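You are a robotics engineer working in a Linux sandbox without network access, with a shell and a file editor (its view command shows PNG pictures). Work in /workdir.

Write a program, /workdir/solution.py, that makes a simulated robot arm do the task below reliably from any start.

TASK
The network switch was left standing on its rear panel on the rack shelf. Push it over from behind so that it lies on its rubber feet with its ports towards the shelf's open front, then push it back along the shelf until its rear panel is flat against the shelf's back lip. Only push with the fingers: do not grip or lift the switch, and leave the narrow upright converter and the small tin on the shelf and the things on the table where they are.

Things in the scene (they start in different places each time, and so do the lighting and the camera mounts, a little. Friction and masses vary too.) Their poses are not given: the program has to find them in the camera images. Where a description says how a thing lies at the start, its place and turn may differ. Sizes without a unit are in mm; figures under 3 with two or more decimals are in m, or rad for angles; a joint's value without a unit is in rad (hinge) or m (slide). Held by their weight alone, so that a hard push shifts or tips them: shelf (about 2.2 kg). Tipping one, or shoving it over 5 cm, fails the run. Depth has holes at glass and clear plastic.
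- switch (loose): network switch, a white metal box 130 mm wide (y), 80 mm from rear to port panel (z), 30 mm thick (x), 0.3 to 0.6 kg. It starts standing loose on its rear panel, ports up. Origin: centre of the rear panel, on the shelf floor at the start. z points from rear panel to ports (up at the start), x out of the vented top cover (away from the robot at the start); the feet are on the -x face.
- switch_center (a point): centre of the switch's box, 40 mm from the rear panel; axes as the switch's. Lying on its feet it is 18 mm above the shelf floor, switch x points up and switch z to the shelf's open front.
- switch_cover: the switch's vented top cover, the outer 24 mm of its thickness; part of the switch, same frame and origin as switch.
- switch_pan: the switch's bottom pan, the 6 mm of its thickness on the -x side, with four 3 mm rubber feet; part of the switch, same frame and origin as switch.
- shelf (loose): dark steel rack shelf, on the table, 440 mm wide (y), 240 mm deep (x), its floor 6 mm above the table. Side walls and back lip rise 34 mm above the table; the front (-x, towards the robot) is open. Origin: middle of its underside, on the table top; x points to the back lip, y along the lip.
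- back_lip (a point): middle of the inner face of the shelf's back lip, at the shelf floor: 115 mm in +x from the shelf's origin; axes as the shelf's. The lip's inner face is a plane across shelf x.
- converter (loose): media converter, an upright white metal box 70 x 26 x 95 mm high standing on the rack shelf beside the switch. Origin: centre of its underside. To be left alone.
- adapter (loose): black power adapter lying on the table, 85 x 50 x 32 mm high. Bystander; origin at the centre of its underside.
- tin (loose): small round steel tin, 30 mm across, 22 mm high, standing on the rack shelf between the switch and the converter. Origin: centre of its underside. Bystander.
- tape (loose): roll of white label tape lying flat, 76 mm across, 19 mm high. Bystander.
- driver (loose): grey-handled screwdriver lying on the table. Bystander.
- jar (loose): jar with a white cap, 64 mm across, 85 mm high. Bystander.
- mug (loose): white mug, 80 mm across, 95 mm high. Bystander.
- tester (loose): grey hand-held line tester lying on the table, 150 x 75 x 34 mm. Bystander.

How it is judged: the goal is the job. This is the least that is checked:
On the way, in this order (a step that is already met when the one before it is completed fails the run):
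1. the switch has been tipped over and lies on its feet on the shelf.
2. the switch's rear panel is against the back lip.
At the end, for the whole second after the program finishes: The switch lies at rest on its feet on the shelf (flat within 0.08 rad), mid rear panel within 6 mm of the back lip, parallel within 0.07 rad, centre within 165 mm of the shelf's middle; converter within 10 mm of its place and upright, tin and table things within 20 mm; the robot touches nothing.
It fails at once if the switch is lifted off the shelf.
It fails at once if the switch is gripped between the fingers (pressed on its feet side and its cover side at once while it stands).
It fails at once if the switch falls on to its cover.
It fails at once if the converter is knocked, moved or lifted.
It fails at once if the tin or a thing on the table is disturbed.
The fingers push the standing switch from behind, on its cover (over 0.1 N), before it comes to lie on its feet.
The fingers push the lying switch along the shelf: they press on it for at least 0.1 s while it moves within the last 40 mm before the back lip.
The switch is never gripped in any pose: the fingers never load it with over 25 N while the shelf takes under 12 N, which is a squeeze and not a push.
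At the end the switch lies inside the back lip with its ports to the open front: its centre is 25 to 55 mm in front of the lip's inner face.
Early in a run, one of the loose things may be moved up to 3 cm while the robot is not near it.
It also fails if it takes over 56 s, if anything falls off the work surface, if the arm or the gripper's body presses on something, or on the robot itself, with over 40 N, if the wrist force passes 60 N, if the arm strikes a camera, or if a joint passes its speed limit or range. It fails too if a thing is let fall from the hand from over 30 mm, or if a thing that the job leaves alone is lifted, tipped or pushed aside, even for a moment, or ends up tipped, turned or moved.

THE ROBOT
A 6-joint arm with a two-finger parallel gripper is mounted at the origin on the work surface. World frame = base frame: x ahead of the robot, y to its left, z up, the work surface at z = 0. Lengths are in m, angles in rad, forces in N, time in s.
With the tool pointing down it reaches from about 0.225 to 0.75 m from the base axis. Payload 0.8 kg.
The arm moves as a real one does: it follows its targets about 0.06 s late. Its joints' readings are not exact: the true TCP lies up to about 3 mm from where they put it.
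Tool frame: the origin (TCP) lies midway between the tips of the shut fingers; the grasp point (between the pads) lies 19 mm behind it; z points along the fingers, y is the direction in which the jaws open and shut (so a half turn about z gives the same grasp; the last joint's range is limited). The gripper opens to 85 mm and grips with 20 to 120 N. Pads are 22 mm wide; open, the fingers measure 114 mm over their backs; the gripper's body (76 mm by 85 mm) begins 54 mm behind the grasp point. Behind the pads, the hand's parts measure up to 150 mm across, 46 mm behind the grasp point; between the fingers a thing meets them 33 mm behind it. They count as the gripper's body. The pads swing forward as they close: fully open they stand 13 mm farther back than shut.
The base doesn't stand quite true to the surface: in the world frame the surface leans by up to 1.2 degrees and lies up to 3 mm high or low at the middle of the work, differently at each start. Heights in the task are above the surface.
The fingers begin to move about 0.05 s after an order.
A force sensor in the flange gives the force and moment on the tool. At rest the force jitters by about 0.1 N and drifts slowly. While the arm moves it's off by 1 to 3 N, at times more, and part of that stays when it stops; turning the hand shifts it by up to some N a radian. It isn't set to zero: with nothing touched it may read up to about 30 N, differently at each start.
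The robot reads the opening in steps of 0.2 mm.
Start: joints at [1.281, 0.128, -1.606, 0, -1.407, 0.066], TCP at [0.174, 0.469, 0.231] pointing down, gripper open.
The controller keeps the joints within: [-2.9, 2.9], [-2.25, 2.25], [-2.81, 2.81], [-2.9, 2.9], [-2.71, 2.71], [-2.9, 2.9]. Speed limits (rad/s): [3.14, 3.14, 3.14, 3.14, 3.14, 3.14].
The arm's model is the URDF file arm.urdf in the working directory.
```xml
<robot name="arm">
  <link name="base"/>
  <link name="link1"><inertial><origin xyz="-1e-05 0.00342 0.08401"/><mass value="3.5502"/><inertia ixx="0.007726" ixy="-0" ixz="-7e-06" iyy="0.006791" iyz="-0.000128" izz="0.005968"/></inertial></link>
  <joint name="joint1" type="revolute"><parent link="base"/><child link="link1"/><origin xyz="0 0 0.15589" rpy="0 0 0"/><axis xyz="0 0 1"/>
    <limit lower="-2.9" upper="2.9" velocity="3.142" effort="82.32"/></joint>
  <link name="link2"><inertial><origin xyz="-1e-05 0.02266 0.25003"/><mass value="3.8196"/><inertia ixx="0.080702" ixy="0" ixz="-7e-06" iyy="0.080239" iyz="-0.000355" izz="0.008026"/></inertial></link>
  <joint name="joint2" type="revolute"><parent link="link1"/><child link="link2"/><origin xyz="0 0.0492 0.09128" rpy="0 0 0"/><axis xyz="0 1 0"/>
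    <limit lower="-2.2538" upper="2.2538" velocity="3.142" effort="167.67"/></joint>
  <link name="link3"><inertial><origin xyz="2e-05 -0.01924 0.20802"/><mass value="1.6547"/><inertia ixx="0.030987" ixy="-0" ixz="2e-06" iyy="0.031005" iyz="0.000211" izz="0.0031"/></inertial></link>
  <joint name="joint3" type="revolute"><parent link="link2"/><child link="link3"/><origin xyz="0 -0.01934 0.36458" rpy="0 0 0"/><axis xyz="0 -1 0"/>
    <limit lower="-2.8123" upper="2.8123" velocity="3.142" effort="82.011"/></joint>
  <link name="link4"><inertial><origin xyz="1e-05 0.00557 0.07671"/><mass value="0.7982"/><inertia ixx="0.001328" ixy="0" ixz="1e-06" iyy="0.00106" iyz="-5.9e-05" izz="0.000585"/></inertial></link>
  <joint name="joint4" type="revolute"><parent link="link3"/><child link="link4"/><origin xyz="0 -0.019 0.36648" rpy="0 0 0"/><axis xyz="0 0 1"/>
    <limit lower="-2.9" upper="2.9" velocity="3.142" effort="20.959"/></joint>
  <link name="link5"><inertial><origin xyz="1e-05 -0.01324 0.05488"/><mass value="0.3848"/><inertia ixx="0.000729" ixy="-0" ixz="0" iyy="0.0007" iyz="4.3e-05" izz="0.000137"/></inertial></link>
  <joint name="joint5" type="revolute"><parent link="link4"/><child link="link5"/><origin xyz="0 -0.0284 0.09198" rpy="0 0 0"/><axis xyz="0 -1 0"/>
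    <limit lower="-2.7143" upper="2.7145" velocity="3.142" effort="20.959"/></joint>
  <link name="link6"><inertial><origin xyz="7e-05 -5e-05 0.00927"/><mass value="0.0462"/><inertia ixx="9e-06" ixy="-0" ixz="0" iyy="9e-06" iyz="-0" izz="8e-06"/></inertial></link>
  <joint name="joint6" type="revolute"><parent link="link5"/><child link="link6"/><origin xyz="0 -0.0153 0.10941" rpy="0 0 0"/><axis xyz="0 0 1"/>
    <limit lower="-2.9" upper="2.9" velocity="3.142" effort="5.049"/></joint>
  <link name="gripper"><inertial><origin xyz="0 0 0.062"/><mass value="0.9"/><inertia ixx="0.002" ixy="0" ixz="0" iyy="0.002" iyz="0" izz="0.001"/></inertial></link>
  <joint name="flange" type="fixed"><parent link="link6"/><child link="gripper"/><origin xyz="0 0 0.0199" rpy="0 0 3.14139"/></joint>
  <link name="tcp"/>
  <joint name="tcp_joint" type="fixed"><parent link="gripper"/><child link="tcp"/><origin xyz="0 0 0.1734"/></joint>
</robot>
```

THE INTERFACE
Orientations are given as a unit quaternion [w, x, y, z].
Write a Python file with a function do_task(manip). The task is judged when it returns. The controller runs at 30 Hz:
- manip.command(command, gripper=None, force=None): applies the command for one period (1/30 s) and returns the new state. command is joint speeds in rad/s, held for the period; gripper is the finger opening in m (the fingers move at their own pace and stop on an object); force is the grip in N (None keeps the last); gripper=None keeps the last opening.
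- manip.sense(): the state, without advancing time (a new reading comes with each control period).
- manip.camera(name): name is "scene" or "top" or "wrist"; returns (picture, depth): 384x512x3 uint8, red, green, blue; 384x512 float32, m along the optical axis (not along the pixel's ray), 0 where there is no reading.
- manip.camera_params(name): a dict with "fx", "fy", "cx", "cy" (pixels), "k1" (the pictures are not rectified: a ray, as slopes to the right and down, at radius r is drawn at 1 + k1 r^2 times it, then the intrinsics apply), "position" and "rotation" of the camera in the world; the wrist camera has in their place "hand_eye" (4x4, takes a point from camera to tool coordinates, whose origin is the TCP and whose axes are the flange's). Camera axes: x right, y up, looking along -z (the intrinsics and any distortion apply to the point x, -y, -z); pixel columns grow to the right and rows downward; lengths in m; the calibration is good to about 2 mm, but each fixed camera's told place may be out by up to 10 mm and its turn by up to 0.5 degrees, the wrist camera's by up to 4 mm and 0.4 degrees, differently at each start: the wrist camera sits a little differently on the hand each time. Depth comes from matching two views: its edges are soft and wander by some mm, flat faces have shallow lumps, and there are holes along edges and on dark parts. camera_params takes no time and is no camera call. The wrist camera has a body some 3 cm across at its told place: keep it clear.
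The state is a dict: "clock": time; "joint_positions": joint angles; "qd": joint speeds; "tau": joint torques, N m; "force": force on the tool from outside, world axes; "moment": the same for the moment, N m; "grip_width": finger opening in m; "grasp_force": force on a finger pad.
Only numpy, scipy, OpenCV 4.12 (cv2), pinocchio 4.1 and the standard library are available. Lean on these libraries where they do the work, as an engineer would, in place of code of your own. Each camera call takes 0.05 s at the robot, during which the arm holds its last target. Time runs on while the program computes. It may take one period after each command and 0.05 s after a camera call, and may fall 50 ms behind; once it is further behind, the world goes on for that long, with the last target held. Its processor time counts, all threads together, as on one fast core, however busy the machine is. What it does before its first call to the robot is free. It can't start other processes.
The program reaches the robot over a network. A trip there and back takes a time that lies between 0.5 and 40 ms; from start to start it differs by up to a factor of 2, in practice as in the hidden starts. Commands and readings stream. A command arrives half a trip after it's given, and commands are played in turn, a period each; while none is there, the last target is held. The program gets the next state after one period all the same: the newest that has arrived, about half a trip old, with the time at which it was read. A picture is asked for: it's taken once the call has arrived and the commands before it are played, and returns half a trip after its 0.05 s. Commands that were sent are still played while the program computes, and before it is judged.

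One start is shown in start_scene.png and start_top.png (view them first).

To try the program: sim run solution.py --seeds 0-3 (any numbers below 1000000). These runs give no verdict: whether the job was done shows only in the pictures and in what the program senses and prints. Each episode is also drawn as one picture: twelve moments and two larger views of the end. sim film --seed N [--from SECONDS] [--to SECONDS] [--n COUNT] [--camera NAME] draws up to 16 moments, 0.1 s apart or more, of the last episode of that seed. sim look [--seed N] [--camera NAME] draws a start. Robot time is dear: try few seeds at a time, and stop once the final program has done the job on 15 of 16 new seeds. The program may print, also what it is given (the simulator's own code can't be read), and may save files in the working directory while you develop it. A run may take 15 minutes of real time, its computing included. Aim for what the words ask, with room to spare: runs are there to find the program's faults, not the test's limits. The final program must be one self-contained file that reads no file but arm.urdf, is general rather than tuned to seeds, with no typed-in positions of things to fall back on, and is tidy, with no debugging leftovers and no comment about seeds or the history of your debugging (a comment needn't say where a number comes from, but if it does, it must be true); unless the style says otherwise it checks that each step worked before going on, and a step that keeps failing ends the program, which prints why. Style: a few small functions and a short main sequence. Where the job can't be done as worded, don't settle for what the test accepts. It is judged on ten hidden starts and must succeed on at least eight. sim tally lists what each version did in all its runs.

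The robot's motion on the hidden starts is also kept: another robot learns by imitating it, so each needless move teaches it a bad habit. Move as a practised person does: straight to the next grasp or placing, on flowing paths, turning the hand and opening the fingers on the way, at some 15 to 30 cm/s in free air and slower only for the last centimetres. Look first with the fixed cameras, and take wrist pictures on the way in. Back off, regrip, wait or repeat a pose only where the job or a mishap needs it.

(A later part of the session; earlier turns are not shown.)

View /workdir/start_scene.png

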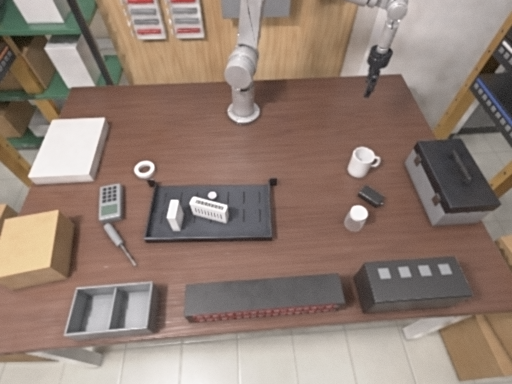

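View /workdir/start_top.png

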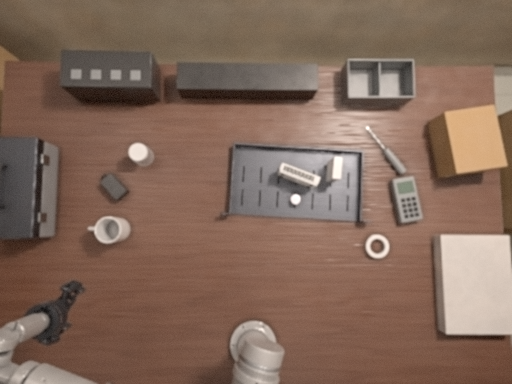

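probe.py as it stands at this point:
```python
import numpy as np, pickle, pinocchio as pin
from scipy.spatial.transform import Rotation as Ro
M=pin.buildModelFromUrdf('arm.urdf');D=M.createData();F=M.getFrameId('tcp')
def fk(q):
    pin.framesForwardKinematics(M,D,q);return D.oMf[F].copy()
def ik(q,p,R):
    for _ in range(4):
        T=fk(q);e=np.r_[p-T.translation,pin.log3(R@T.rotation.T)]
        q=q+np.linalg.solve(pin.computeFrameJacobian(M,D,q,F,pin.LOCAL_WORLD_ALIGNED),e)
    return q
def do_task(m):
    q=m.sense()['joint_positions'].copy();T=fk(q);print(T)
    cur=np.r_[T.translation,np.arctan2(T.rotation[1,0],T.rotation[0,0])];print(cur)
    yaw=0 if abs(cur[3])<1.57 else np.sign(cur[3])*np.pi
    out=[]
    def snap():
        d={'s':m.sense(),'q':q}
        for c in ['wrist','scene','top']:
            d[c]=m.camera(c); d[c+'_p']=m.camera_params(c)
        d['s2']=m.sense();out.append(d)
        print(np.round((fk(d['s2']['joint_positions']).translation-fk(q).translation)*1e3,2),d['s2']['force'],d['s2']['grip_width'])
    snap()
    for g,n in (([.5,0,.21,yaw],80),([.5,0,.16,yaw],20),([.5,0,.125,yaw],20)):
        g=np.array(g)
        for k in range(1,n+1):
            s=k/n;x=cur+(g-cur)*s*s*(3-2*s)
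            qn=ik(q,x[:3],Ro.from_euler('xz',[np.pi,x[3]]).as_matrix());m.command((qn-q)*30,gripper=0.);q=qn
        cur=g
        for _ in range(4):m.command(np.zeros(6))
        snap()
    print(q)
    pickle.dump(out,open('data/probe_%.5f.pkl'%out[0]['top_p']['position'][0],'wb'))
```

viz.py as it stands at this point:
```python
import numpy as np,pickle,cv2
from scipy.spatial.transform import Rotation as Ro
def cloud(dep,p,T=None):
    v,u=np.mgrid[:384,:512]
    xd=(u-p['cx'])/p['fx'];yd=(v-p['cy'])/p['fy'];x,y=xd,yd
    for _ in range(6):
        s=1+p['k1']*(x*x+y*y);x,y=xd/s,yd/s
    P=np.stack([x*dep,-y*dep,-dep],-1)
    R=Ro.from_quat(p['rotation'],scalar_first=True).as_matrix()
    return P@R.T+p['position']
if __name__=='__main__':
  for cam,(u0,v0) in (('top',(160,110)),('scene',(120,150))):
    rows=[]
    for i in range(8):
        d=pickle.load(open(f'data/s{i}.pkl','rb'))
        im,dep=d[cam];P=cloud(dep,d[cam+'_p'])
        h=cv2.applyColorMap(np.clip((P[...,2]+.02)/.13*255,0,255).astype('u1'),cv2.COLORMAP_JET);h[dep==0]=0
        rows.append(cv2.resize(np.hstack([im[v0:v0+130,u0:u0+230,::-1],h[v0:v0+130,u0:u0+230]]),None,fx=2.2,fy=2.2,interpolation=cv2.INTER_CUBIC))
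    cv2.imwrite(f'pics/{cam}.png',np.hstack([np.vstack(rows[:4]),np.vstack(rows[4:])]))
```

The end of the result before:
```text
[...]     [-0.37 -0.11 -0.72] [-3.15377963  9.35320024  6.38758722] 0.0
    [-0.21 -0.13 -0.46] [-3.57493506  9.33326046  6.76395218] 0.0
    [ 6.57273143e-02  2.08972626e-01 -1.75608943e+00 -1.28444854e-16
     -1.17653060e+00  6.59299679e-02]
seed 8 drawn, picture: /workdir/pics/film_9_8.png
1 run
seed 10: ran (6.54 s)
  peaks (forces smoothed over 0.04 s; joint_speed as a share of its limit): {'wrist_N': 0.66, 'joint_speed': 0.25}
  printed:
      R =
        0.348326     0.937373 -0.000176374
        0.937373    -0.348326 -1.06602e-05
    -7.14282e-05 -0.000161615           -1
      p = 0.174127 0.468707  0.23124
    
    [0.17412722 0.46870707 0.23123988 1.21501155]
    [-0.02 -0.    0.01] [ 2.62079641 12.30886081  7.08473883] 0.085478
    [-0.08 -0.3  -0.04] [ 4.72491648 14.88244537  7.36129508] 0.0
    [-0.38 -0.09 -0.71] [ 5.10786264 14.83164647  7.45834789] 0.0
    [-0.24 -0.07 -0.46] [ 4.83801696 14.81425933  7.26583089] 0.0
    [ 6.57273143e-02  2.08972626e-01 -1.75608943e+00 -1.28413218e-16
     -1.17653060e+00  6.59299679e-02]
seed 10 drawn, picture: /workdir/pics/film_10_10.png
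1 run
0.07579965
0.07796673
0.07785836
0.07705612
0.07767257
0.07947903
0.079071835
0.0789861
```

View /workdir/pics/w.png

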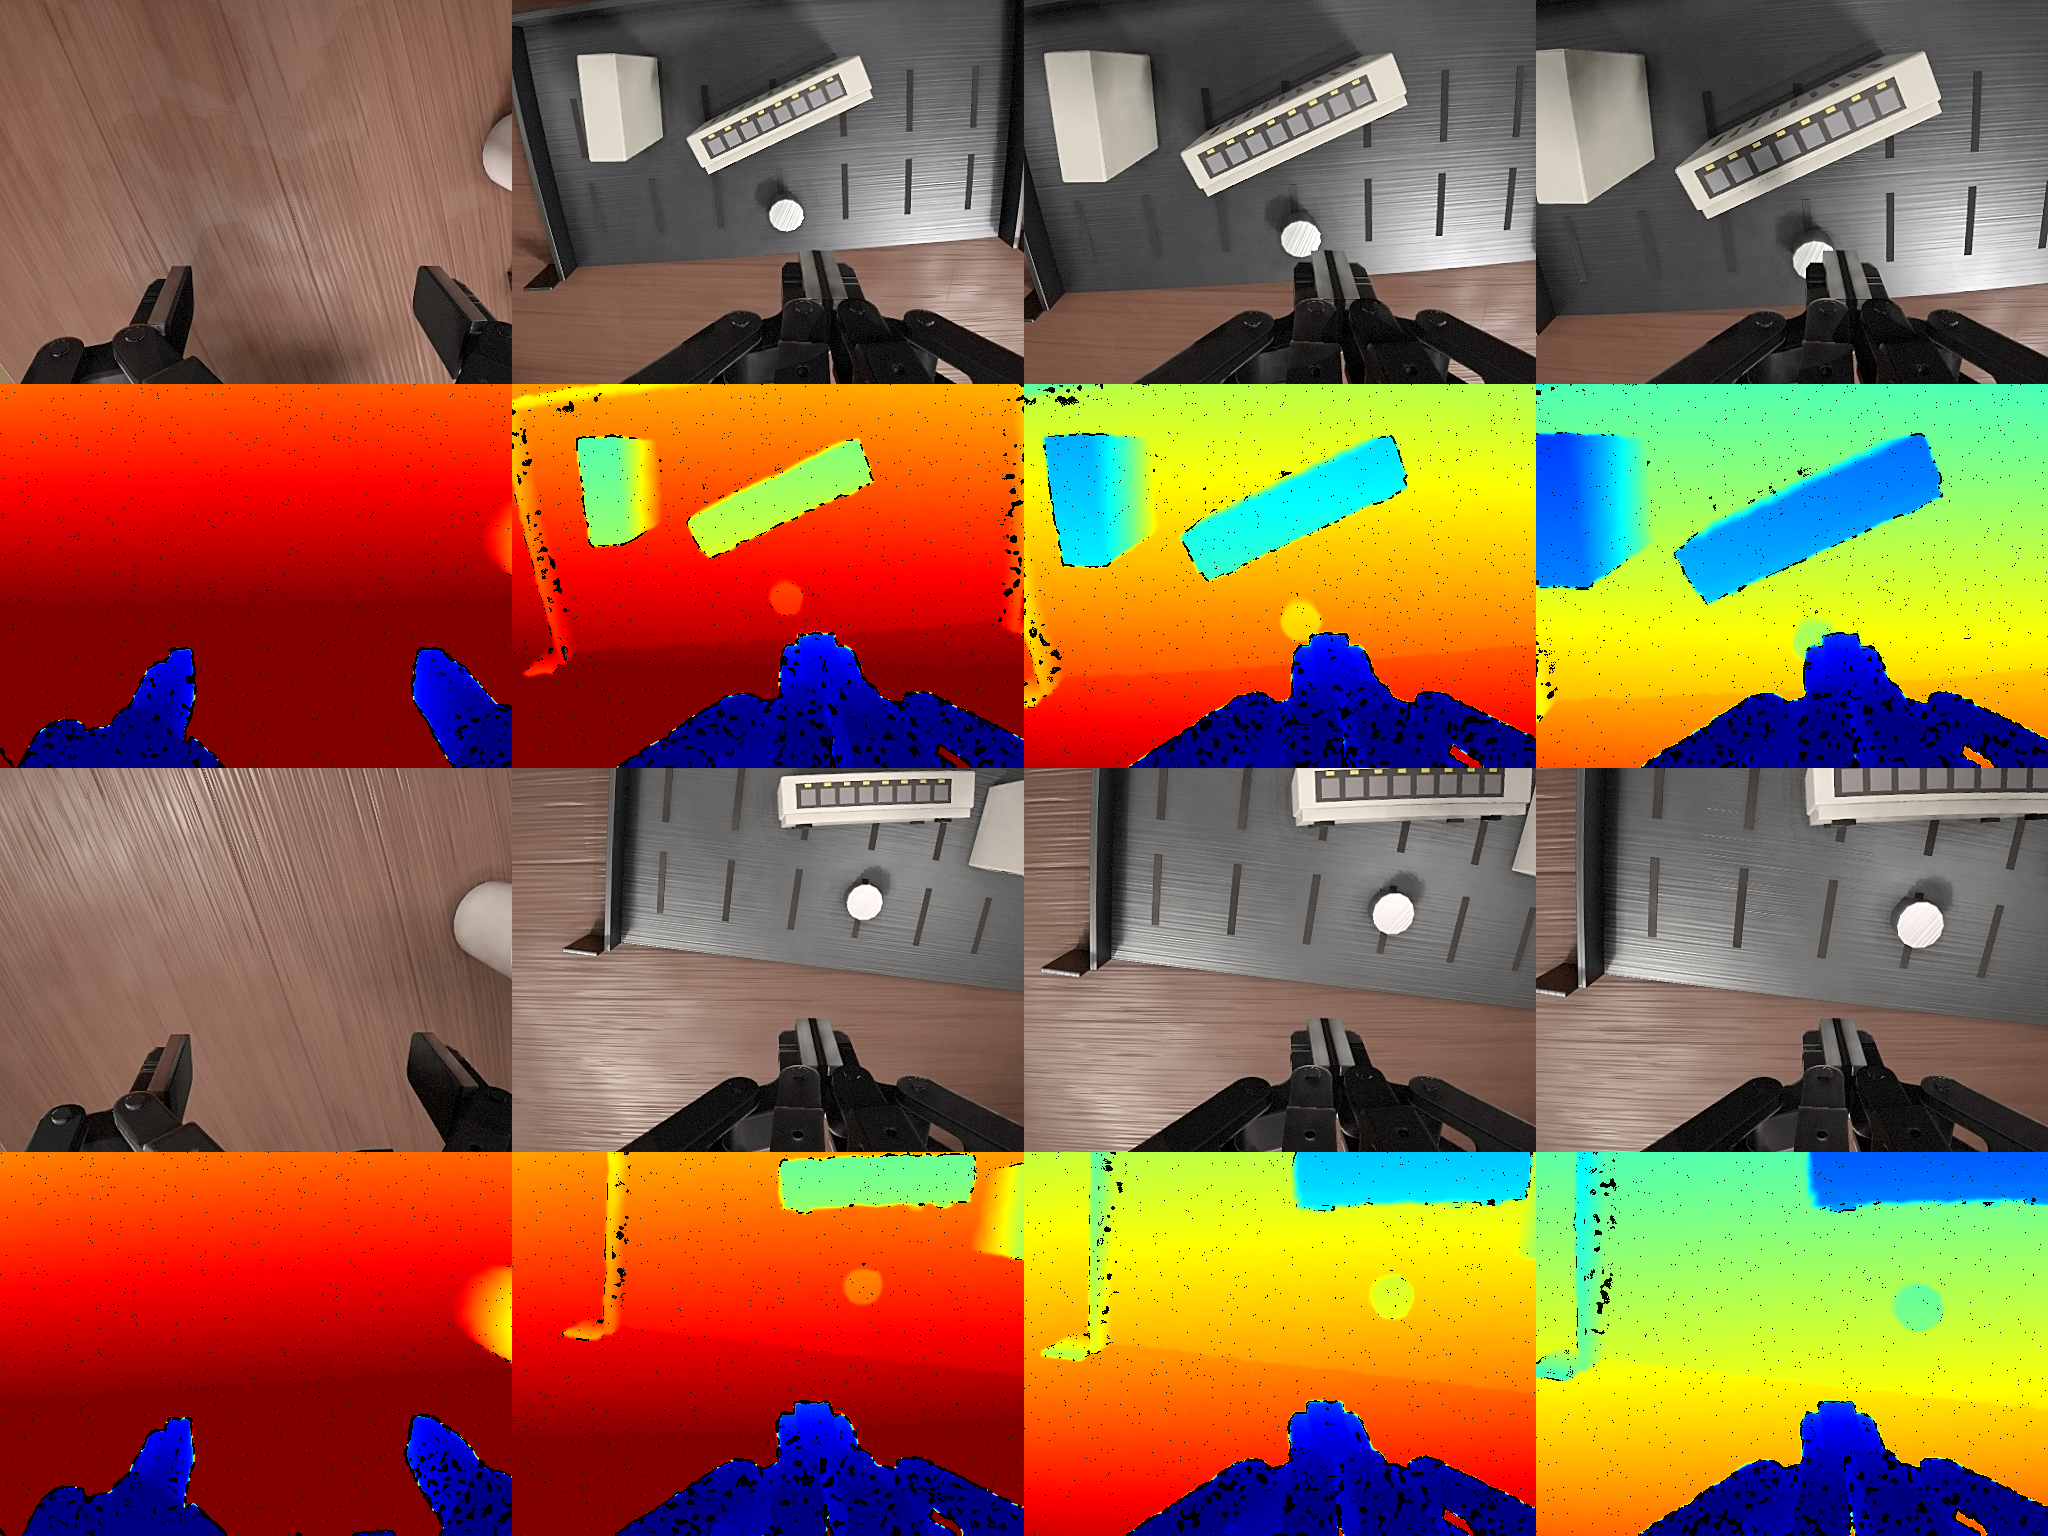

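```bash
cd /workdir; cat > v3.py <<'E'
import pickle,numpy as np,cv2
from probe import fk
from viz import cloud
def wc(dep,p):
    v,u=np.mgrid[:384,:512]
    xd=(u-p['cx'])/p['fx'];yd=(v-p['cy'])/p['fy'];x,y=xd,yd
    for _ in range(6):
        s=1+p['k1']*(x*x+y*y);x,y=xd/s,yd/s
    P=np.stack([x*dep,-y*dep,-dep],-1);H=p['hand_eye']
    return P@H[:3,:3].T+H[:3,3]
ims=[]
for s in (8,10):
    o=pickle.load(open(f'data/p{s}.pkl','rb'))
    for k,d in enumerate(o):
        dep=d['wrist'][1];P=wc(dep,d['wrist_p']);Q=P[(dep>0)&(dep<.165)]*1e3
        if k<2:
            im=np.zeros((450,900,3),'u1')
            for g in range(-70,71,10):cv2.line(im,(450+g*6,0),(450+g*6,450),(60,60,60));cv2.line(im,(0,390+g*6),(900,390+g*6),(60,60,60))
            cv2.circle(im,(450,390),4,(0,0,255),-1)
            for q in Q:
                if -5<q[0]<25:cv2.circle(im,(int(450+q[1]*6),int(390+q[2]*6)),1,cv2.applyColorMap(np.uint8([[(q[0]+5)*8]]),cv2.COLORMAP_JET)[0,0].tolist())
            ims.append(im)
        if k==0:continue
        t=Q[(abs(Q[:,1])<20)&(Q[:,2]>-15)&(Q[:,2]<8)&(abs(Q[:,0]-11)<9)]
        print(s,k,'tip',np.percentile(t,[2,50,98],axis=0).T.round(1).tolist())
        T=fk(d['s2']['joint_positions']);W=(P@T.rotation.T+T.translation)[(dep>.165)]
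        f=W[abs(W[:,2]-np.median(W[:,2]))<.01]
        for th in(.004,.002,.0015,.0015):
            A=np.c_[f[:,:2]-[.5,0],np.ones(len(f))];c=np.linalg.lstsq(A,f[:,2],rcond=None)[0];f=f[abs(A@c-f[:,2])<th]
        h=W[:,2]-np.c_[W[:,:2]-[.5,0],np.ones(len(W))]@c
        print('  plane',c.round(4),'top h',np.median(h[abs(h-.08)<.006]))
cv2.imwrite('pics/f.png',np.vstack([np.hstack(ims[:2]),np.hstack(ims[2:])]))
E
python3 v3.py
```

View /workdir/pics/f.png

View /workdir/pics/film_9_8.png

```text
8 1 tip [[4.2, 10.4, 11.6], [-12.7, -0.4, 12.0], [-14.9, -11.0, 2.5]]
  plane [ 0.012  -0.0051  0.0056] top h 0.08015855672771074
8 2 tip [[3.8, 10.3, 11.5], [-12.7, -1.0, 12.1], [-14.8, -11.2, 0.7]]
  plane [ 0.0006 -0.0061  0.0063] top h 0.0799215101368897
8 3 tip [[3.8, 10.1, 11.5], [-13.0, -1.1, 11.8], [-14.8, -10.8, 2.7]]
  plane [-0.0061 -0.005   0.0066] top h 0.0798981938782066
10 1 tip [[3.6, 8.9, 10.1], [-14.1, -2.7, 10.5], [-14.7, -10.1, 0.8]]
  plane [0.0118 0.0061 0.0032] top h 0.07894546562158516
10 2 tip [[3.4, 8.2, 10.2], [-14.5, -3.2, 10.3], [-14.7, -10.2, 1.3]]
  plane [0.0151 0.0063 0.0033] top h 0.07852905507292215
10 3 tip [[3.2, 8.8, 10.1], [-14.5, -3.2, 10.6], [-14.7, -9.8, 0.0]]
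  plane [0.0159 0.0064 0.0033] top h 0.07842848894180246
```

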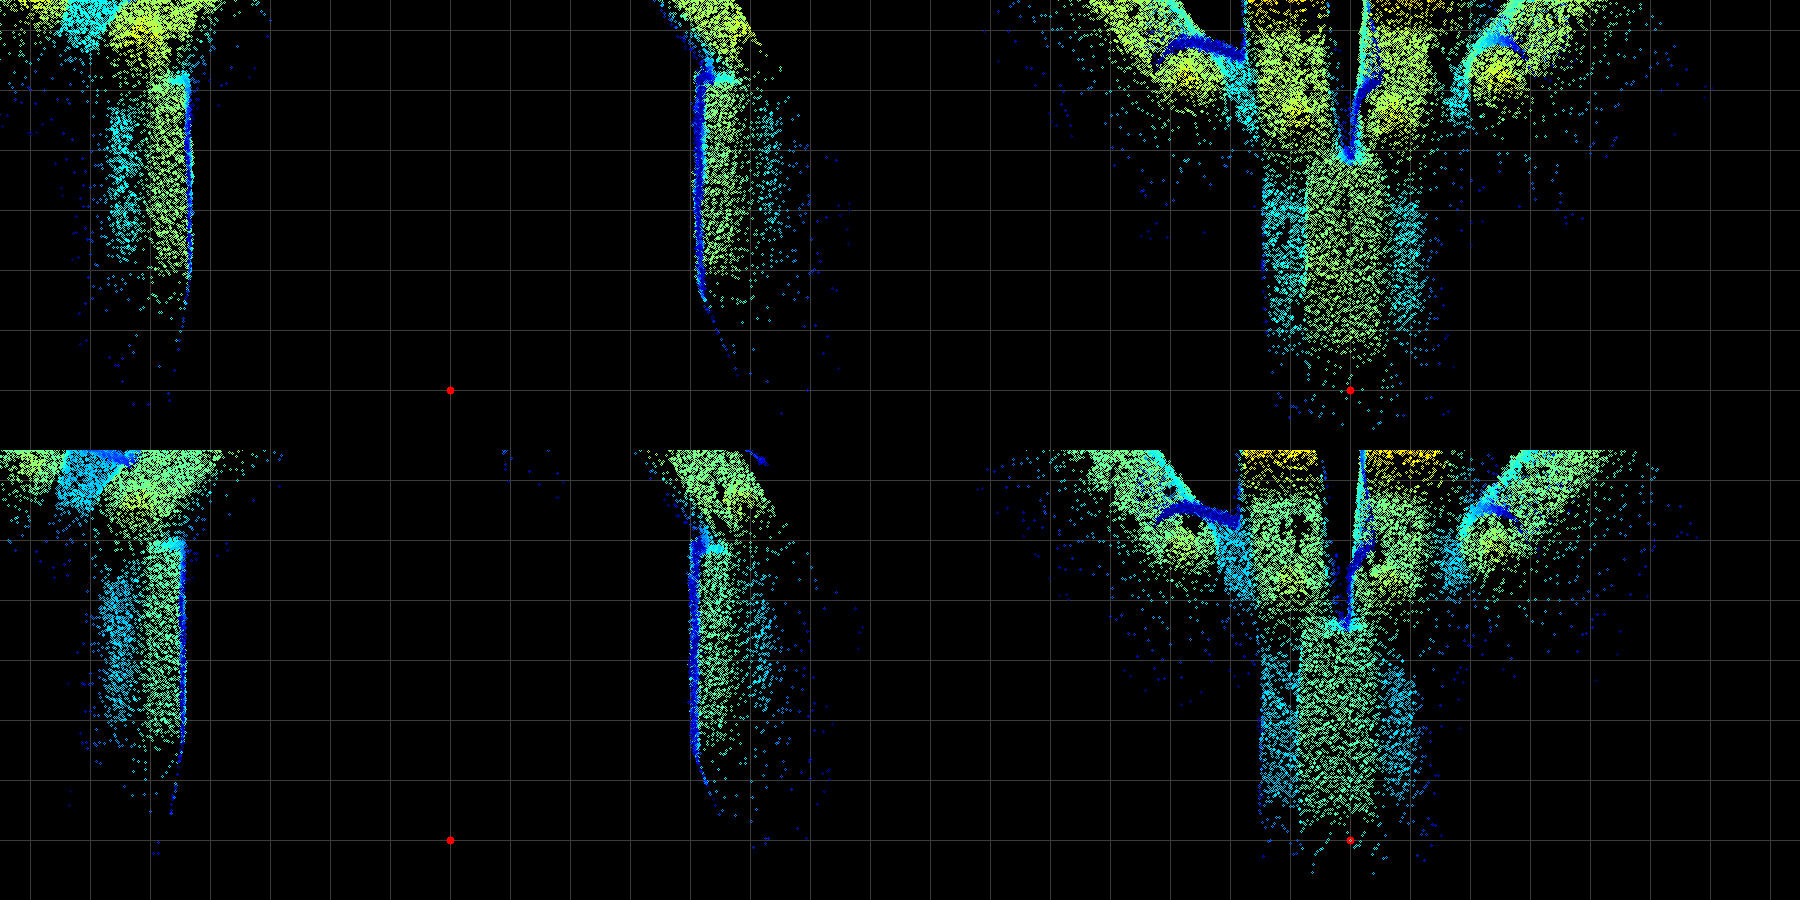

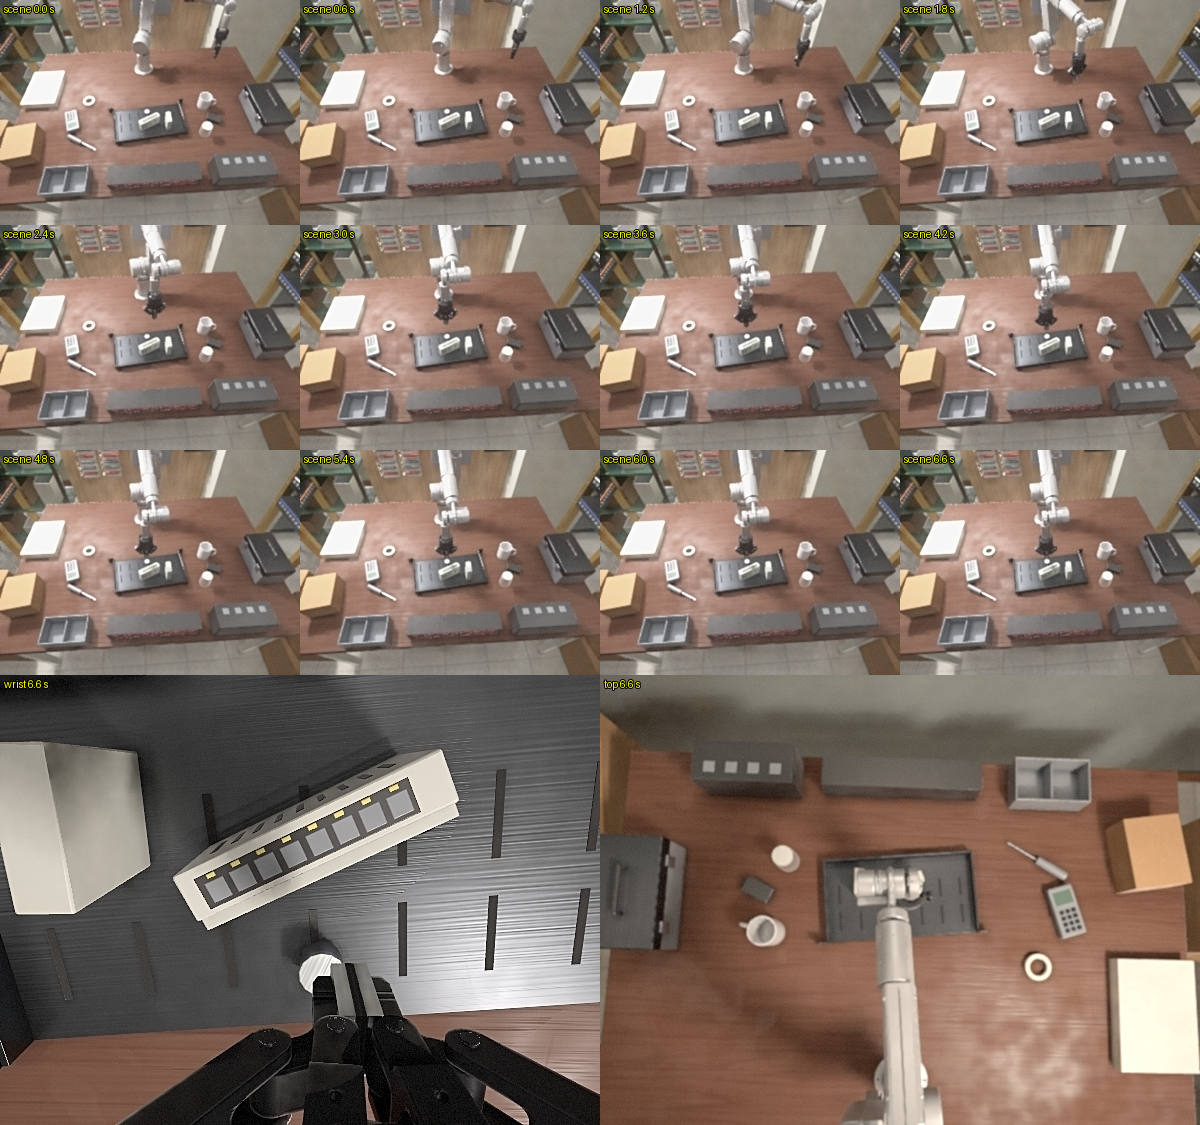

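```bash
cd /workdir; cat > solution.py <<'E'
"""Tip the standing network switch on to its feet and push it to the shelf's back lip.

If it would fall on the tin or a wall, it is first slid aside by a push on one end.

A pose is (x, y, yaw) in the plane, in the world unless said otherwise. The switch's pose
is that of its footprint's centre: x towards the back lip, y along its width.
Heights are above the shelf floor. Units: m, rad, s, N.
"""
from dataclasses import dataclass

import cv2
import numpy as np
import pinocchio as pin
from scipy.optimize import least_squares

cv2.setNumThreads(1)
MODEL = pin.buildModelFromUrdf("arm.urdf")
DATA = MODEL.createData()
TCP = MODEL.getFrameId("tcp")
PERIOD = 1 / 30

# Boxes: half depth (x), half width (y), height.
STANDING = np.array([0.015, 0.065, 0.080])
LYING = np.array([0.040, 0.065, 0.033])
CONVERTER = np.array([0.013, 0.035, 0.095])
TIN = np.array([0.015, 0.015, 0.022])
SHELF = np.array([0.115, 0.215, 0.028])  # inside its walls
WALL = 0.005
FLOOR = 0.006
FINGERS = np.array([0.011, 0.014])  # half sizes of the shut fingers
HAND = np.array([0.040, 0.075])

FALL_SHIFT = 0.058  # how far the footprint's centre moves as the switch falls
PUSH_OPENING = 0.060
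STANDOFF = 0.012  # between fingers and switch before a push
ENOUGH_ROOM = 0.009  # least clearance with which the switch is tipped
AMPLE_ROOM = 0.020  # clearance that a slide aims for
MAX_CURVATURE = 4.0  # of a slide

LOOK_HEIGHT, CLEAR_HEIGHT, HIGH_PUSH, LOW_PUSH = 0.215, 0.125, 0.065, 0.008
FAST, BRISK, PUSHING, CREEPING = 0.27, 0.15, 0.07, 0.012
BUMP_FORCE, LIP_FORCE = 18.0, 3.0
TRIES = 3


class StepFailed(Exception):
    """A step can't be completed; the message says why."""


# ---------------------------------------------------------------- plane geometry

def offset(pose, x=0.0, y=0.0, turn=0.0):
    """The pose(s) at (x, y, turn) in the frame of the given pose(s)."""
    c, s = np.cos(pose[..., 2]), np.sin(pose[..., 2])
    parts = pose[..., 0] + c * x - s * y, pose[..., 1] + s * x + c * y, pose[..., 2] + turn
    return np.stack(np.broadcast_arrays(*parts), -1)


def local(pose, points):
    """x and y of the points in the frame of the pose."""
    c, s = np.cos(pose[..., 2]), np.sin(pose[..., 2])
    dx, dy = points[..., 0] - pose[..., 0], points[..., 1] - pose[..., 1]
    return c * dx + s * dy, c * dy - s * dx


def box_distance(pose, box, points):
    """Distance of the points from a box's footprint, negative inside it."""
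    x, y = local(pose, points)
    dx, dy = abs(x) - box[0], abs(y) - box[1]
    return np.hypot(np.maximum(dx, 0), np.maximum(dy, 0)) + np.minimum(np.maximum(dx, dy), 0)


def corners(pose, box):
    return np.array([offset(pose, i * box[0], j * box[1]) for i in (-1, 1) for j in (-1, 1)])


def box_gap(pose_a, box_a, pose_b, box_b):
    """Distance between two footprints."""
    pose_a, pose_b = np.broadcast_arrays(pose_a, pose_b)
    return np.minimum(box_distance(pose_a, box_a, corners(pose_b, box_b)).min(0),
                      box_distance(pose_b, box_b, corners(pose_a, box_a)).min(0))


def wall_distance(shelf, points):
    """Distance of the points outwards from the middle line of the shelf's three walls."""
    x, y = local(shelf, points)
    return np.maximum(x - SHELF[0], abs(y) - SHELF[1]) - WALL / 2


# ---------------------------------------------------------------- robot

class Robot:
    """Moves the hand, pointing down, along smooth paths and takes point clouds."""

    def __init__(self, manip):
        self.manip = manip
        self.state = manip.sense()
        self.target = np.array(self.state["joint_positions"])
        self.rays = {name: pixel_rays(manip.camera_params(name)) for name in ("top", "wrist")}
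        self.mount_error = None

    def move(self, floor, waypoints, opening=None, stop=None):
        """Pass the (pose, height, speed) waypoints; True if stop(state) ended the move."""
        tool = tool_pose(self.target)
        knots = [np.r_[tool.translation, pin.rpy.matrixToRpy(tool.rotation)[2]]]
        knots += [[*p[:2], floor @ [*p[:2], 1] + height, p[2]] for p, height, _ in waypoints]
        free_force = self.state["force"]
        for point in smooth_path(np.array(knots), [speed for *_, speed in waypoints]):
            joints = joints_for(point, self.target)
            self.state = self.manip.command((joints - self.target) / PERIOD, gripper=opening)
            self.target = joints
            if stop and stop(self.state):
                return True
            if point[2] < CLEAR_HEIGHT and np.linalg.norm(self.state["force"] - free_force) > BUMP_FORCE:
                raise StepFailed("the hand ran into something")
        return False

    def camera_cloud(self, name):
        depth = self.manip.camera(name)[1]
        return self.rays[name] * np.where(depth > 0, depth, np.nan)[..., None]

    def top_cloud(self):
        params = self.manip.camera_params("top")
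        rotation = pin.Quaternion(*params["rotation"]).matrix()
        return transform(self.camera_cloud("top"), rotation, params["position"])

    def wrist_cloud(self):
        """World points per pixel, and the mask of pixels that the hand itself fills."""
        hand_eye = self.manip.camera_params("wrist")["hand_eye"]
        cloud = transform(self.camera_cloud("wrist"), hand_eye[:3, :3], hand_eye[:3, 3])
        state = self.manip.sense()
        if self.mount_error is None:
            self.mount_error = mount_error(cloud)
        x, y, z = cv2.split(cloud - self.mount_error)
        hand = (z < -0.025) | ((z < 0.004) & (abs(y) < state["grip_width"] / 2 + FINGERS[1] - 0.004))
        cloud[hand] = np.nan
        tool = tool_pose(state["joint_positions"])
        return transform(cloud, tool.rotation, tool.act(-self.mount_error.astype(float))), hand


def tool_pose(joints):
    pin.framesForwardKinematics(MODEL, DATA, joints)
    return DATA.oMf[TCP].copy()


def joints_for(point, joints):
    """Joints, near the given ones, that put the downward hand at (x, y, z, yaw)."""
    rotation = pin.rpy.rpyToMatrix(np.pi, 0, point[3])
    for _ in range(3):
        tool = tool_pose(joints)
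        error = np.r_[point[:3] - tool.translation, pin.log3(rotation @ tool.rotation.T)]
        jacobian = pin.computeFrameJacobian(MODEL, DATA, joints, TCP, pin.LOCAL_WORLD_ALIGNED)
        step = np.linalg.solve(jacobian, error)
        if np.any(abs(step) > 0.8 * MODEL.velocityLimit * PERIOD):
            raise StepFailed("the path leaves the arm's reach")
        joints = joints + step
    return joints


def smooth_path(knots, speeds):
    """One (x, y, z, yaw) per period along the knots, with eased ends and rounded corners."""
    lengths = np.linalg.norm(np.diff(knots, axis=0) * [1, 1, 1, 0.1], axis=1)
    times = np.r_[0, np.cumsum(lengths / speeds)]
    window = np.hanning(15)[1:-1]
    lead = (len(window) - 1) * PERIOD
    ticks = np.arange(PERIOD - lead, times[-1] + lead + PERIOD, PERIOD)
    return np.transpose([np.convolve(np.interp(ticks, times, k), window / window.sum(), "valid")
                         for k in knots.T])


# ---------------------------------------------------------------- perception

@dataclass
class Scene:
    floor: np.ndarray  # the shelf floor's plane: z = floor @ (x, y, 1)
    shelf: np.ndarray
    switch: np.ndarray
    converter: np.ndarray
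    tin: np.ndarray


def pixel_rays(params):
    """Each pixel's undistorted ray in camera axes, at unit depth."""
    matrix = np.array([[params["fx"], 0, params["cx"]], [0, params["fy"], params["cy"]], [0, 0, 1]])
    pixels = np.dstack(np.meshgrid(np.arange(512), np.arange(384))).astype(np.float32)
    slopes = cv2.undistortPoints(pixels.reshape(-1, 1, 2), matrix, np.array([params["k1"], 0, 0, 0]))
    right, down = cv2.split(slopes.reshape(pixels.shape))
    return np.dstack([right, -down, -np.ones_like(right)])


def transform(cloud, rotation, translation):
    return cv2.transform(cloud, np.c_[rotation, translation])


def heights(cloud, floor):
    return cv2.transform(cloud, np.array([[-floor[0], -floor[1], 1, -floor[2]]]))


def morph(mask, operation, size):
    return cv2.morphologyEx(mask.astype(np.uint8), operation, np.ones((size, size), np.uint8))


def mount_error(cloud):
    """How far from their true place the wrist camera sees the shut pads (tool axes)."""
    x, y, z = cv2.split(cloud)
    near = (abs(x - FINGERS[0]) < 0.008) & (abs(y) < 0.02) & (abs(z + 0.022) < 0.01)
    if near.sum() < 100:
        raise StepFailed("the wrist camera doesn't see the shut fingers")
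    error = np.percentile(x[near], 70) - FINGERS[0], np.percentile(y[near], [3, 97]).mean(), 0
    return np.array(error, np.float32)


def fit_plane(points):
    """The nearly level plane on which most of the points lie."""
    if len(points) < 200:
        raise StepFailed("too little of the surface is in view")
    design = np.c_[points[:, :2], np.ones(len(points))]
    plane = np.array([0, 0, np.percentile(points[:, 2], 35)])
    for gate in (0.012, 0.007, 0.004, 0.003):
        near = abs(design @ plane - points[:, 2]) < gate
        plane = np.linalg.lstsq(design[near], points[near, 2], rcond=None)[0]
    return plane


def search_shelf(points):
    """Rough shelf pose: where the outline of its walls best matches points at wall height."""
    cell, origin = 0.006, np.array([0.1, -0.6])
    edges = [start + cell * np.arange(count) for start, count in zip(origin, (150, 200))]
    seen = (np.histogram2d(points[:, 0], points[:, 1], edges)[0] > 0).astype(np.float32)
    grid = np.dstack(np.mgrid[-36:37, -46:47]) * cell
    matches = []
    for yaw in np.arange(-0.45, 0.46, 0.03):
        pose = np.array([0, 0, yaw])
        outline = (abs(wall_distance(pose, grid)) < cell) & (local(pose, grid)[0] > -SHELF[0])
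        scores = cv2.matchTemplate(seen, outline.astype(np.float32), cv2.TM_CCOEFF_NORMED)
        _, score, _, (column, row) = cv2.minMaxLoc(scores)
        matches.append((score, *(origin + cell * (np.array([row, column]) + 0.5) - grid[0, 0]), yaw))
    score, *pose = max(matches)
    if score < 0.35:
        raise StepFailed("the shelf isn't in view")
    return np.array(pose)


def fit_shelf(points, guess):
    """Shelf pose that puts its walls through the points; what they leave open stays as guessed."""
    points, shelf = points[::len(points) // 1000 + 1], guess
    for gate in (0.045, 0.012, 0.007):
        near = points[(abs(wall_distance(shelf, points)) < gate)
                      & (local(shelf, points)[0] > 0.03 - SHELF[0])]
        shelf = least_squares(lambda p: np.r_[wall_distance(p, near), 0.3 * (p - guess)],
                              shelf, loss="soft_l1", f_scale=0.002, max_nfev=12).x
    return shelf


def top_faces(cloud, height, box, shelf, tolerance):
    """Outlines (rows, columns) of the patches within the shelf that are as high as the box."""
    level = abs(height - box[2]) < tolerance
    level[level] = wall_distance(shelf, cloud[level]) < 0.01
    patches = morph(morph(level, cv2.MORPH_CLOSE, 3), cv2.MORPH_OPEN, 4)
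    for contour in cv2.findContours(patches & level, cv2.RETR_EXTERNAL, cv2.CHAIN_APPROX_NONE)[0]:
        if len(contour) > 12:
            yield contour[:, 0, 1], contour[:, 0, 0]


def find_box(cloud, height, box, shelf, tolerance):
    """Pose of the box if its whole top face is in view, else None."""
    best, least = None, 0.011
    for outline in top_faces(cloud, height, box, shelf, tolerance):
        centre, size, angle = cv2.minAreaRect(cloud[outline][:, :2].copy())
        mismatch = abs(np.sort(size) / 2 - box[:2]).max()
        if mismatch < least:
            yaw = np.radians((angle + 90 * (size[0] > size[1]) + 90) % 180 - 90)
            best, least = np.array([*centre, yaw]), mismatch
    return best


def track_box(cloud, height, hand, box, shelf, guess):
    """Pose of the box from the visible edges of its top face, or None if it isn't there."""
    outlines = list(top_faces(cloud, height, box, shelf, 0.004))
    overlaps = [np.sum(box_distance(guess, box, cloud[o]) < 0.015) for o in outlines]
    if max(overlaps, default=0) < 120:
        return None
    outline = outlines[np.argmax(overlaps)]
    hidden = morph(np.pad(hand[1:-1, 1:-1], 1, constant_values=True), cv2.MORPH_DILATE, 11)
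    edge = cloud[outline][hidden[outline] == 0]
    if len(edge) < 80:
        return None
    fit = least_squares(lambda p: np.r_[box_distance(p, box, edge), (p - guess) * [0.3, 0.3, 0.02]],
                        guess, loss="soft_l1", f_scale=0.001, max_nfev=25)
    return fit.x if np.median(abs(fit.fun)) < 0.003 else None


def survey(robot):
    """Find the shelf and the things on it with the top camera."""
    cloud = robot.top_cloud()
    sparse = cloud[::4, ::4]
    table = sparse[(abs(sparse[..., 0] - 0.45) < 0.3) & (abs(sparse[..., 1]) < 0.5)]
    height = heights(cloud, fit_plane(table) + [0, 0, FLOOR])
    walls = cloud[(height > 0.009) & (height < 0.035)]
    shelf = fit_shelf(walls, search_shelf(walls))
    floor = fit_plane(sparse[box_distance(shelf, SHELF, sparse) < -0.01])
    height = heights(cloud, floor)
    things = {}
    for name, box in (("switch", STANDING), ("converter", CONVERTER), ("tin", TIN)):
        things[name] = find_box(cloud, height, box, shelf, 0.011)
        if things[name] is None:
            raise StepFailed(f"the {name} isn't seen standing on the shelf")
    return Scene(floor, shelf, **things)


def look_over_shelf(robot, scene):
    """Measure the whole scene anew with the wrist camera."""
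    cloud, hand = robot.wrist_cloud()
    sparse = cloud[::6, ::6]
    scene.floor = fit_plane(sparse[box_distance(scene.shelf, SHELF, sparse) < -0.03])
    height = heights(cloud, scene.floor)
    old = scene.shelf
    scene.shelf = fit_shelf(cloud[abs(height - SHELF[2]) < 0.005], old)
    for name, box in (("switch", STANDING), ("converter", CONVERTER), ("tin", TIN)):
        pose = find_box(cloud, height, box, scene.shelf, 0.004)
        if pose is None:
            known = getattr(scene, name)
            pose = offset(scene.shelf, *local(old, known), known[2] - old[2])
        exact = None if box is TIN else track_box(cloud, height, hand, box, scene.shelf, pose)
        if exact is None and box is STANDING:
            raise StepFailed("the wrist camera doesn't find the standing switch")
        setattr(scene, name, pose if exact is None else exact)


def look_at_switch(robot, scene, box, expected):
    """Measure the switch's pose with the wrist camera; False if it isn't seen as that box."""
    cloud, hand = robot.wrist_cloud()
    pose = track_box(cloud, heights(cloud, scene.floor), hand, box, scene.shelf, expected)
    if pose is not None:
        scene.switch = pose
    return pose is not None


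# ---------------------------------------------------------------- planning

def slide_poses(switch, side, length, turn, share):
    """The standing switch after a share of a slide towards its side (+1 or -1 along its y).

    Pushed at one end, its other end follows its heading, here along an arc.
    """
    angle = turn * share
    chord = length * share * np.sinc(angle / (2 * np.pi))
    nose = offset(offset(switch, 0, side * STANDING[1], angle / 2), 0, side * chord, angle / 2)
    return offset(nose, 0, -side * STANDING[1])


def at_end(switch, side, gap=0.0):
    """Hand pose for pushing the standing switch towards its side."""
    return offset(switch, 0.001, -side * (STANDING[1] + FINGERS[1] + gap))


def round_corner(switch, side):
    """Hand pose on the way from that end to the switch's cover."""
    return offset(at_end(switch, side, 0.004), STANDING[0] + FINGERS[0] + STANDOFF)


def at_ports(switch, gap=0.0):
    """Hand pose for pushing the lying switch back."""
    return offset(switch, -LYING[0] - FINGERS[0] - gap)


def home_poses(lying, shelf):
    """Poses of the lying switch on its way to the lip; it is square before it gets there."""
    skew = lying[..., 2] - shelf[2]
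    poses = [lying]
    step = (SHELF[0] - LYING[0] - local(shelf, lying)[0]) / 4
    for _ in range(3):
        poses.append(offset(offset(poses[-1], turn=-skew / 6), step, 0, -skew / 6))
    return np.array(poses + [offset(shelf, SHELF[0] - LYING[0], local(shelf, poses[-1])[1])])


def room_around(scene, poses, box):
    """Clearance of a footprint from the tin, the converter and the side walls."""
    return np.minimum.reduce([
        box_distance(poses, box, scene.tin) - TIN[0],
        box_gap(poses, box, scene.converter, CONVERTER),
        SHELF[1] - abs(local(scene.shelf, corners(poses, box))[1]).max(0)])


def room_to_tip(scene, standing):
    """Least clearance of switch and hand if it is tipped from that pose and pushed home."""
    lying = offset(standing, -FALL_SHIFT)
    way = home_poses(lying, scene.shelf)
    open_fingers = FINGERS + [0, PUSH_OPENING / 2]
    return np.minimum.reduce([
        room_around(scene, way, LYING).min(0),
        room_around(scene, at_ports(lying, STANDOFF), open_fingers),
        box_gap(at_ports(way[-1]), HAND, scene.converter, CONVERTER),
        local(scene.shelf, corners(lying, LYING))[0].min(0) + SHELF[0] + 2 * WALL])


def plan_slide(scene):
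    """The shortest (side, length, turn) that leaves ample room to tip, or the most there is."""
    grid = np.meshgrid([-1, 1], np.arange(0.015, 0.18, 0.006), np.linspace(-1, 1, 11))
    side, length, bend = (g.ravel() for g in grid)
    turn = bend * MAX_CURVATURE * length
    way = slide_poses(scene.switch, side, length, turn, np.linspace(0.25, 1, 4)[:, None])
    room_on_way = np.minimum.reduce([
        room_around(scene, way, STANDING).min(0),
        SHELF[0] - local(scene.shelf, corners(way, STANDING))[0].max((0, 1)),
        box_gap(at_end(way, side), FINGERS, scene.converter, CONVERTER).min(0),
        box_gap(round_corner(way[-1], side), FINGERS, scene.converter, CONVERTER)])
    room = np.minimum(room_to_tip(scene, way[-1]), room_on_way + ENOUGH_ROOM)
    skew = abs(way[-1, :, 2] - scene.shelf[2])
    best = np.argmin(20 * np.maximum(AMPLE_ROOM - room, 0) + length + 0.02 * abs(turn) + 0.1 * skew)
    if room[best] < ENOUGH_ROOM:
        raise StepFailed("there is no free place on the shelf to tip the switch on to")
    return side[best], length[best], turn[best]


def can_tip(scene):
    return room_to_tip(scene, scene.switch) >= ENOUGH_ROOM


# ---------------------------------------------------------------- steps

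def approach(robot, scene):
    """Fly over the shelf, abreast of the first push, shutting the fingers on the way."""
    first = scene.switch if can_tip(scene) else at_end(scene.switch, plan_slide(scene)[0])
    above = offset(scene.shelf, 0.015, local(scene.shelf, first)[1])
    robot.move(scene.floor, [(above, LOOK_HEIGHT, FAST)], opening=0.0)
    look_over_shelf(robot, scene)


def make_room(robot, scene):
    """Slide the standing switch until it can fall freely. Returns the side last pushed to, or 0."""
    pushed = 0
    for _ in range(TRIES):
        if can_tip(scene):
            break
        side, length, turn = plan_slide(scene)
        path = []
        if side != pushed:
            if pushed:
                path.append((at_end(scene.switch, pushed, 0.006), CLEAR_HEIGHT, BRISK))
            slack = box_gap(at_end(scene.switch, side), FINGERS, scene.converter, CONVERTER)
            entry = at_end(scene.switch, side, min(STANDOFF, 0.4 * slack))
            path += [(entry, CLEAR_HEIGHT, FAST), (entry, HIGH_PUSH, BRISK if slack > 0.015 else PUSHING)]
        way = slide_poses(scene.switch, side, length, turn, np.linspace(0, 1, 9))
        robot.move(scene.floor, path + [(pose, HIGH_PUSH, PUSHING) for pose in at_end(way, side)])
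        pushed = side
        if not look_at_switch(robot, scene, STANDING, way[-1]):
            raise StepFailed("the switch isn't standing where it was slid to")
    if not can_tip(scene):
        raise StepFailed("sliding didn't give the switch room to fall")
    return pushed


def tip_over(robot, scene, pushed):
    """Push high on the cover, following its arc past the balance point, and go on to the front."""
    behind = offset(scene.switch, STANDING[0] + FINGERS[0] + STANDOFF)
    if pushed:
        path = [(at_end(scene.switch, pushed, 0.005), HIGH_PUSH, PUSHING),
                (round_corner(scene.switch, pushed), HIGH_PUSH, BRISK)]
    else:
        path = [(offset(behind, 0.004), STANDING[2] + 0.025, FAST)]
    path.append((behind, HIGH_PUSH, BRISK))
    for tilt in np.linspace(0, 0.65, 7):
        contact = (2 * STANDING[0] + 1j * HIGH_PUSH) * np.exp(1j * tilt)  # from the pivot edge
        path.append((offset(scene.switch, contact.real - STANDING[0] + FINGERS[0]), contact.imag, PUSHING))
    lying = offset(scene.switch, -FALL_SHIFT)
    path.append((at_ports(lying, STANDOFF), HIGH_PUSH, BRISK))
    robot.move(scene.floor, path)
    if not look_at_switch(robot, scene, LYING, lying):
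        raise StepFailed("the switch doesn't lie flat after the push from behind")


def lip_detector(shelf, goal):
    """A stop test: near the goal, the push meets more than the switch's sliding friction."""
    friction = []

    def touched(state):
        push = -state["force"][:2] @ [np.cos(shelf[2]), np.sin(shelf[2])]
        if local(goal, tool_pose(state["joint_positions"]).translation)[0] < -0.005:
            friction.append(push)
            return False
        return push > np.median(friction[-8:]) + LIP_FORCE
    return touched


def push_home(robot, scene):
    """Push the port panel with spread fingers until the rear panel meets the lip; withdraw."""
    for _ in range(TRIES):
        way = home_poses(scene.switch, scene.shelf)
        start, goal = at_ports(way[0], STANDOFF), at_ports(way[-1])
        path = [(start, LYING[2] + 0.015, BRISK), (start, LOW_PUSH, BRISK)]
        path += [(pose, LOW_PUSH, PUSHING) for pose in at_ports(way) if local(goal, pose)[0] < -0.006]
        path += [(offset(goal, -0.006), LOW_PUSH, PUSHING), (offset(goal, 0.007), LOW_PUSH, CREEPING)]
        touched = robot.move(scene.floor, path, PUSH_OPENING, lip_detector(scene.shelf, goal))
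        away = offset(goal, -0.008)
        robot.move(scene.floor, [(away, LOW_PUSH + 0.002, PUSHING), (away, CLEAR_HEIGHT, FAST)])
        if not look_at_switch(robot, scene, LYING, way[-1]):
            raise StepFailed("the switch isn't seen lying at the back lip")
        gap = SHELF[0] - LYING[0] - local(scene.shelf, scene.switch)[0]
        if touched and gap < 0.004 and abs(scene.switch[2] - scene.shelf[2]) < 0.04:
            return
    raise StepFailed("the switch won't go flat against the back lip")


def do_task(manip):
    try:
        robot = Robot(manip)
        scene = survey(robot)
        approach(robot, scene)
        pushed = make_room(robot, scene)
        tip_over(robot, scene, pushed)
        push_home(robot, scene)
        print("Done: the switch lies on its feet against the back lip.")
    except StepFailed as reason:
        print(f"Stopped: {reason}.")
E
cat > off.py <<'E'
import pickle,time,numpy as np,solution as S
np.set_printoptions(precision=1,suppress=True,linewidth=200)
class M:
    def __init__(s,d):s.d=d
    def sense(s):return s.d.get('s2',s.d['s'])
    def camera(s,n):return s.d[n]
    def camera_params(s,n):return s.d[n+'_p']
def show(sc):
    f=lambda p:np.r_[np.array(S.local(sc.shelf,p))*1e3,np.degrees(p[2]-sc.shelf[2])]
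    print(' shelf',sc.shelf*[1e3,1e3,57.3],'sw',f(sc.switch),'cv',f(sc.converter),'tin',f(sc.tin)[:2],'floor',sc.floor*1e3,'room %.1f'%(1e3*S.room_to_tip(sc,sc.switch)),end=' ')
    t=time.process_time();print(None if S.can_tip(sc) else np.array(S.plan_slide(sc))*[1,1e3,57.3],'%.3f'%(time.process_time()-t))
for n in [f's{i}' for i in range(8)]+['p8','p10']:
    d=pickle.load(open(f'data/{n}.pkl','rb'));m=M(d if n[0]=='s' else d[0])
    t=time.process_time();r=S.Robot(m);sc=S.survey(r);print(n,'%.3f'%(time.process_time()-t),end='');show(sc)
    if n[0]=='p':
        for k in (1,2,3):
            m.d=d[k];r.mount_error=None;t=time.process_time();S.look_over_shelf(r,sc);print('   %.3f'%(time.process_time()-t),r.mount_error*1e3,end='');show(sc)
E
python3 off.py
```

```text
s0 0.069 shelf [486.7  -2.7 -10.3] sw [ 47.8 -91.3  20.2] cv [ 36.3 120.2  88.8] tin [-38.4  -6.5] floor [ 0.7 12.4 11.3] room 27.9 None 0.001
s1 0.064 shelf [594.2  -7.5   8.8] sw [20.5 97.6 -7.4] cv [  30.1 -125.4  -82. ] tin [-65.5   4.5] floor [-19.7   5.   12.7] room 22.9 None 0.001
s2 0.056 shelf [545.6 -94.9  -7.9] sw [ 21.9 -89.3  -8.5] cv [ 29.5 117.5  84.8] tin [-60.   -0.4] floor [ 8.7 16.2  7.6] room -4.2 [-1.  21.   4.8] 0.007
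s3 0.053 shelf [428.1  41.2   1.7] sw [ 47.4 -35.  -12.3] cv [ 16.6 110.5  85.4] tin [-61.4  -1.9] floor [18.3  3.6  4. ] room -18.4 [-1.  69.  12.7] 0.007
s4 0.052 shelf [560.   79.4  -8.8] sw [ 26.5 109.3   0.2] cv [  39.4 -114.1   88.7] tin [-57.8  -0.5] floor [-14.6  -1.   13.4] room 29.5 None 0.001
s5 0.054 shelf [552.8 -20.6  -4.8] sw [ -9.8 -96.   -5.8] cv [ 11.  108.5  80.3] tin [-60.   -1.5] floor [-1.5 19.8  2.4] room 9.0 None 0.001
s6 0.053 shelf [584.4  48.5  -2. ] sw [ 46.6 -59.6  -6.9] cv [ 42.3 113.1 -86.9] tin [-78.4   1.4] floor [-12.3  -3.3  14.7] room -13.4 [-1.  39.   7.2] 0.007
s7 0.052 shelf [446.4  63.7  -5.1] sw [-37.1 103.8  12. ] cv [  35.9 -118.6   85.2] tin [-68.7  -6.2] floor [17.3 14.4 -5.8] room -21.5 
Traceback (most recent call last):
  File "/workdir/off.py", line 14, in <module>
    t=time.process_time();r=S.Robot(m);sc=S.survey(r);print(n,'%.3f'%(time.process_time()-t),end='');show(sc)
                                                                                                     ~~~~^^^^
  File "/workdir/off.py", line 11, in show
    t=time.process_time();print(None if S.can_tip(sc) else np.array(S.plan_slide(sc))*[1,1e3,57.3],'%.3f'%(time.process_time()-t))
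                                                                    ~~~~~~~~~~~~^^^^
  File "/workdir/solution.py", line 412, in plan_slide
    raise StepFailed("there is no free place on the shelf to tip the switch on to")
solution.StepFailed: there is no free place on the shelf to tip the switch on to
```

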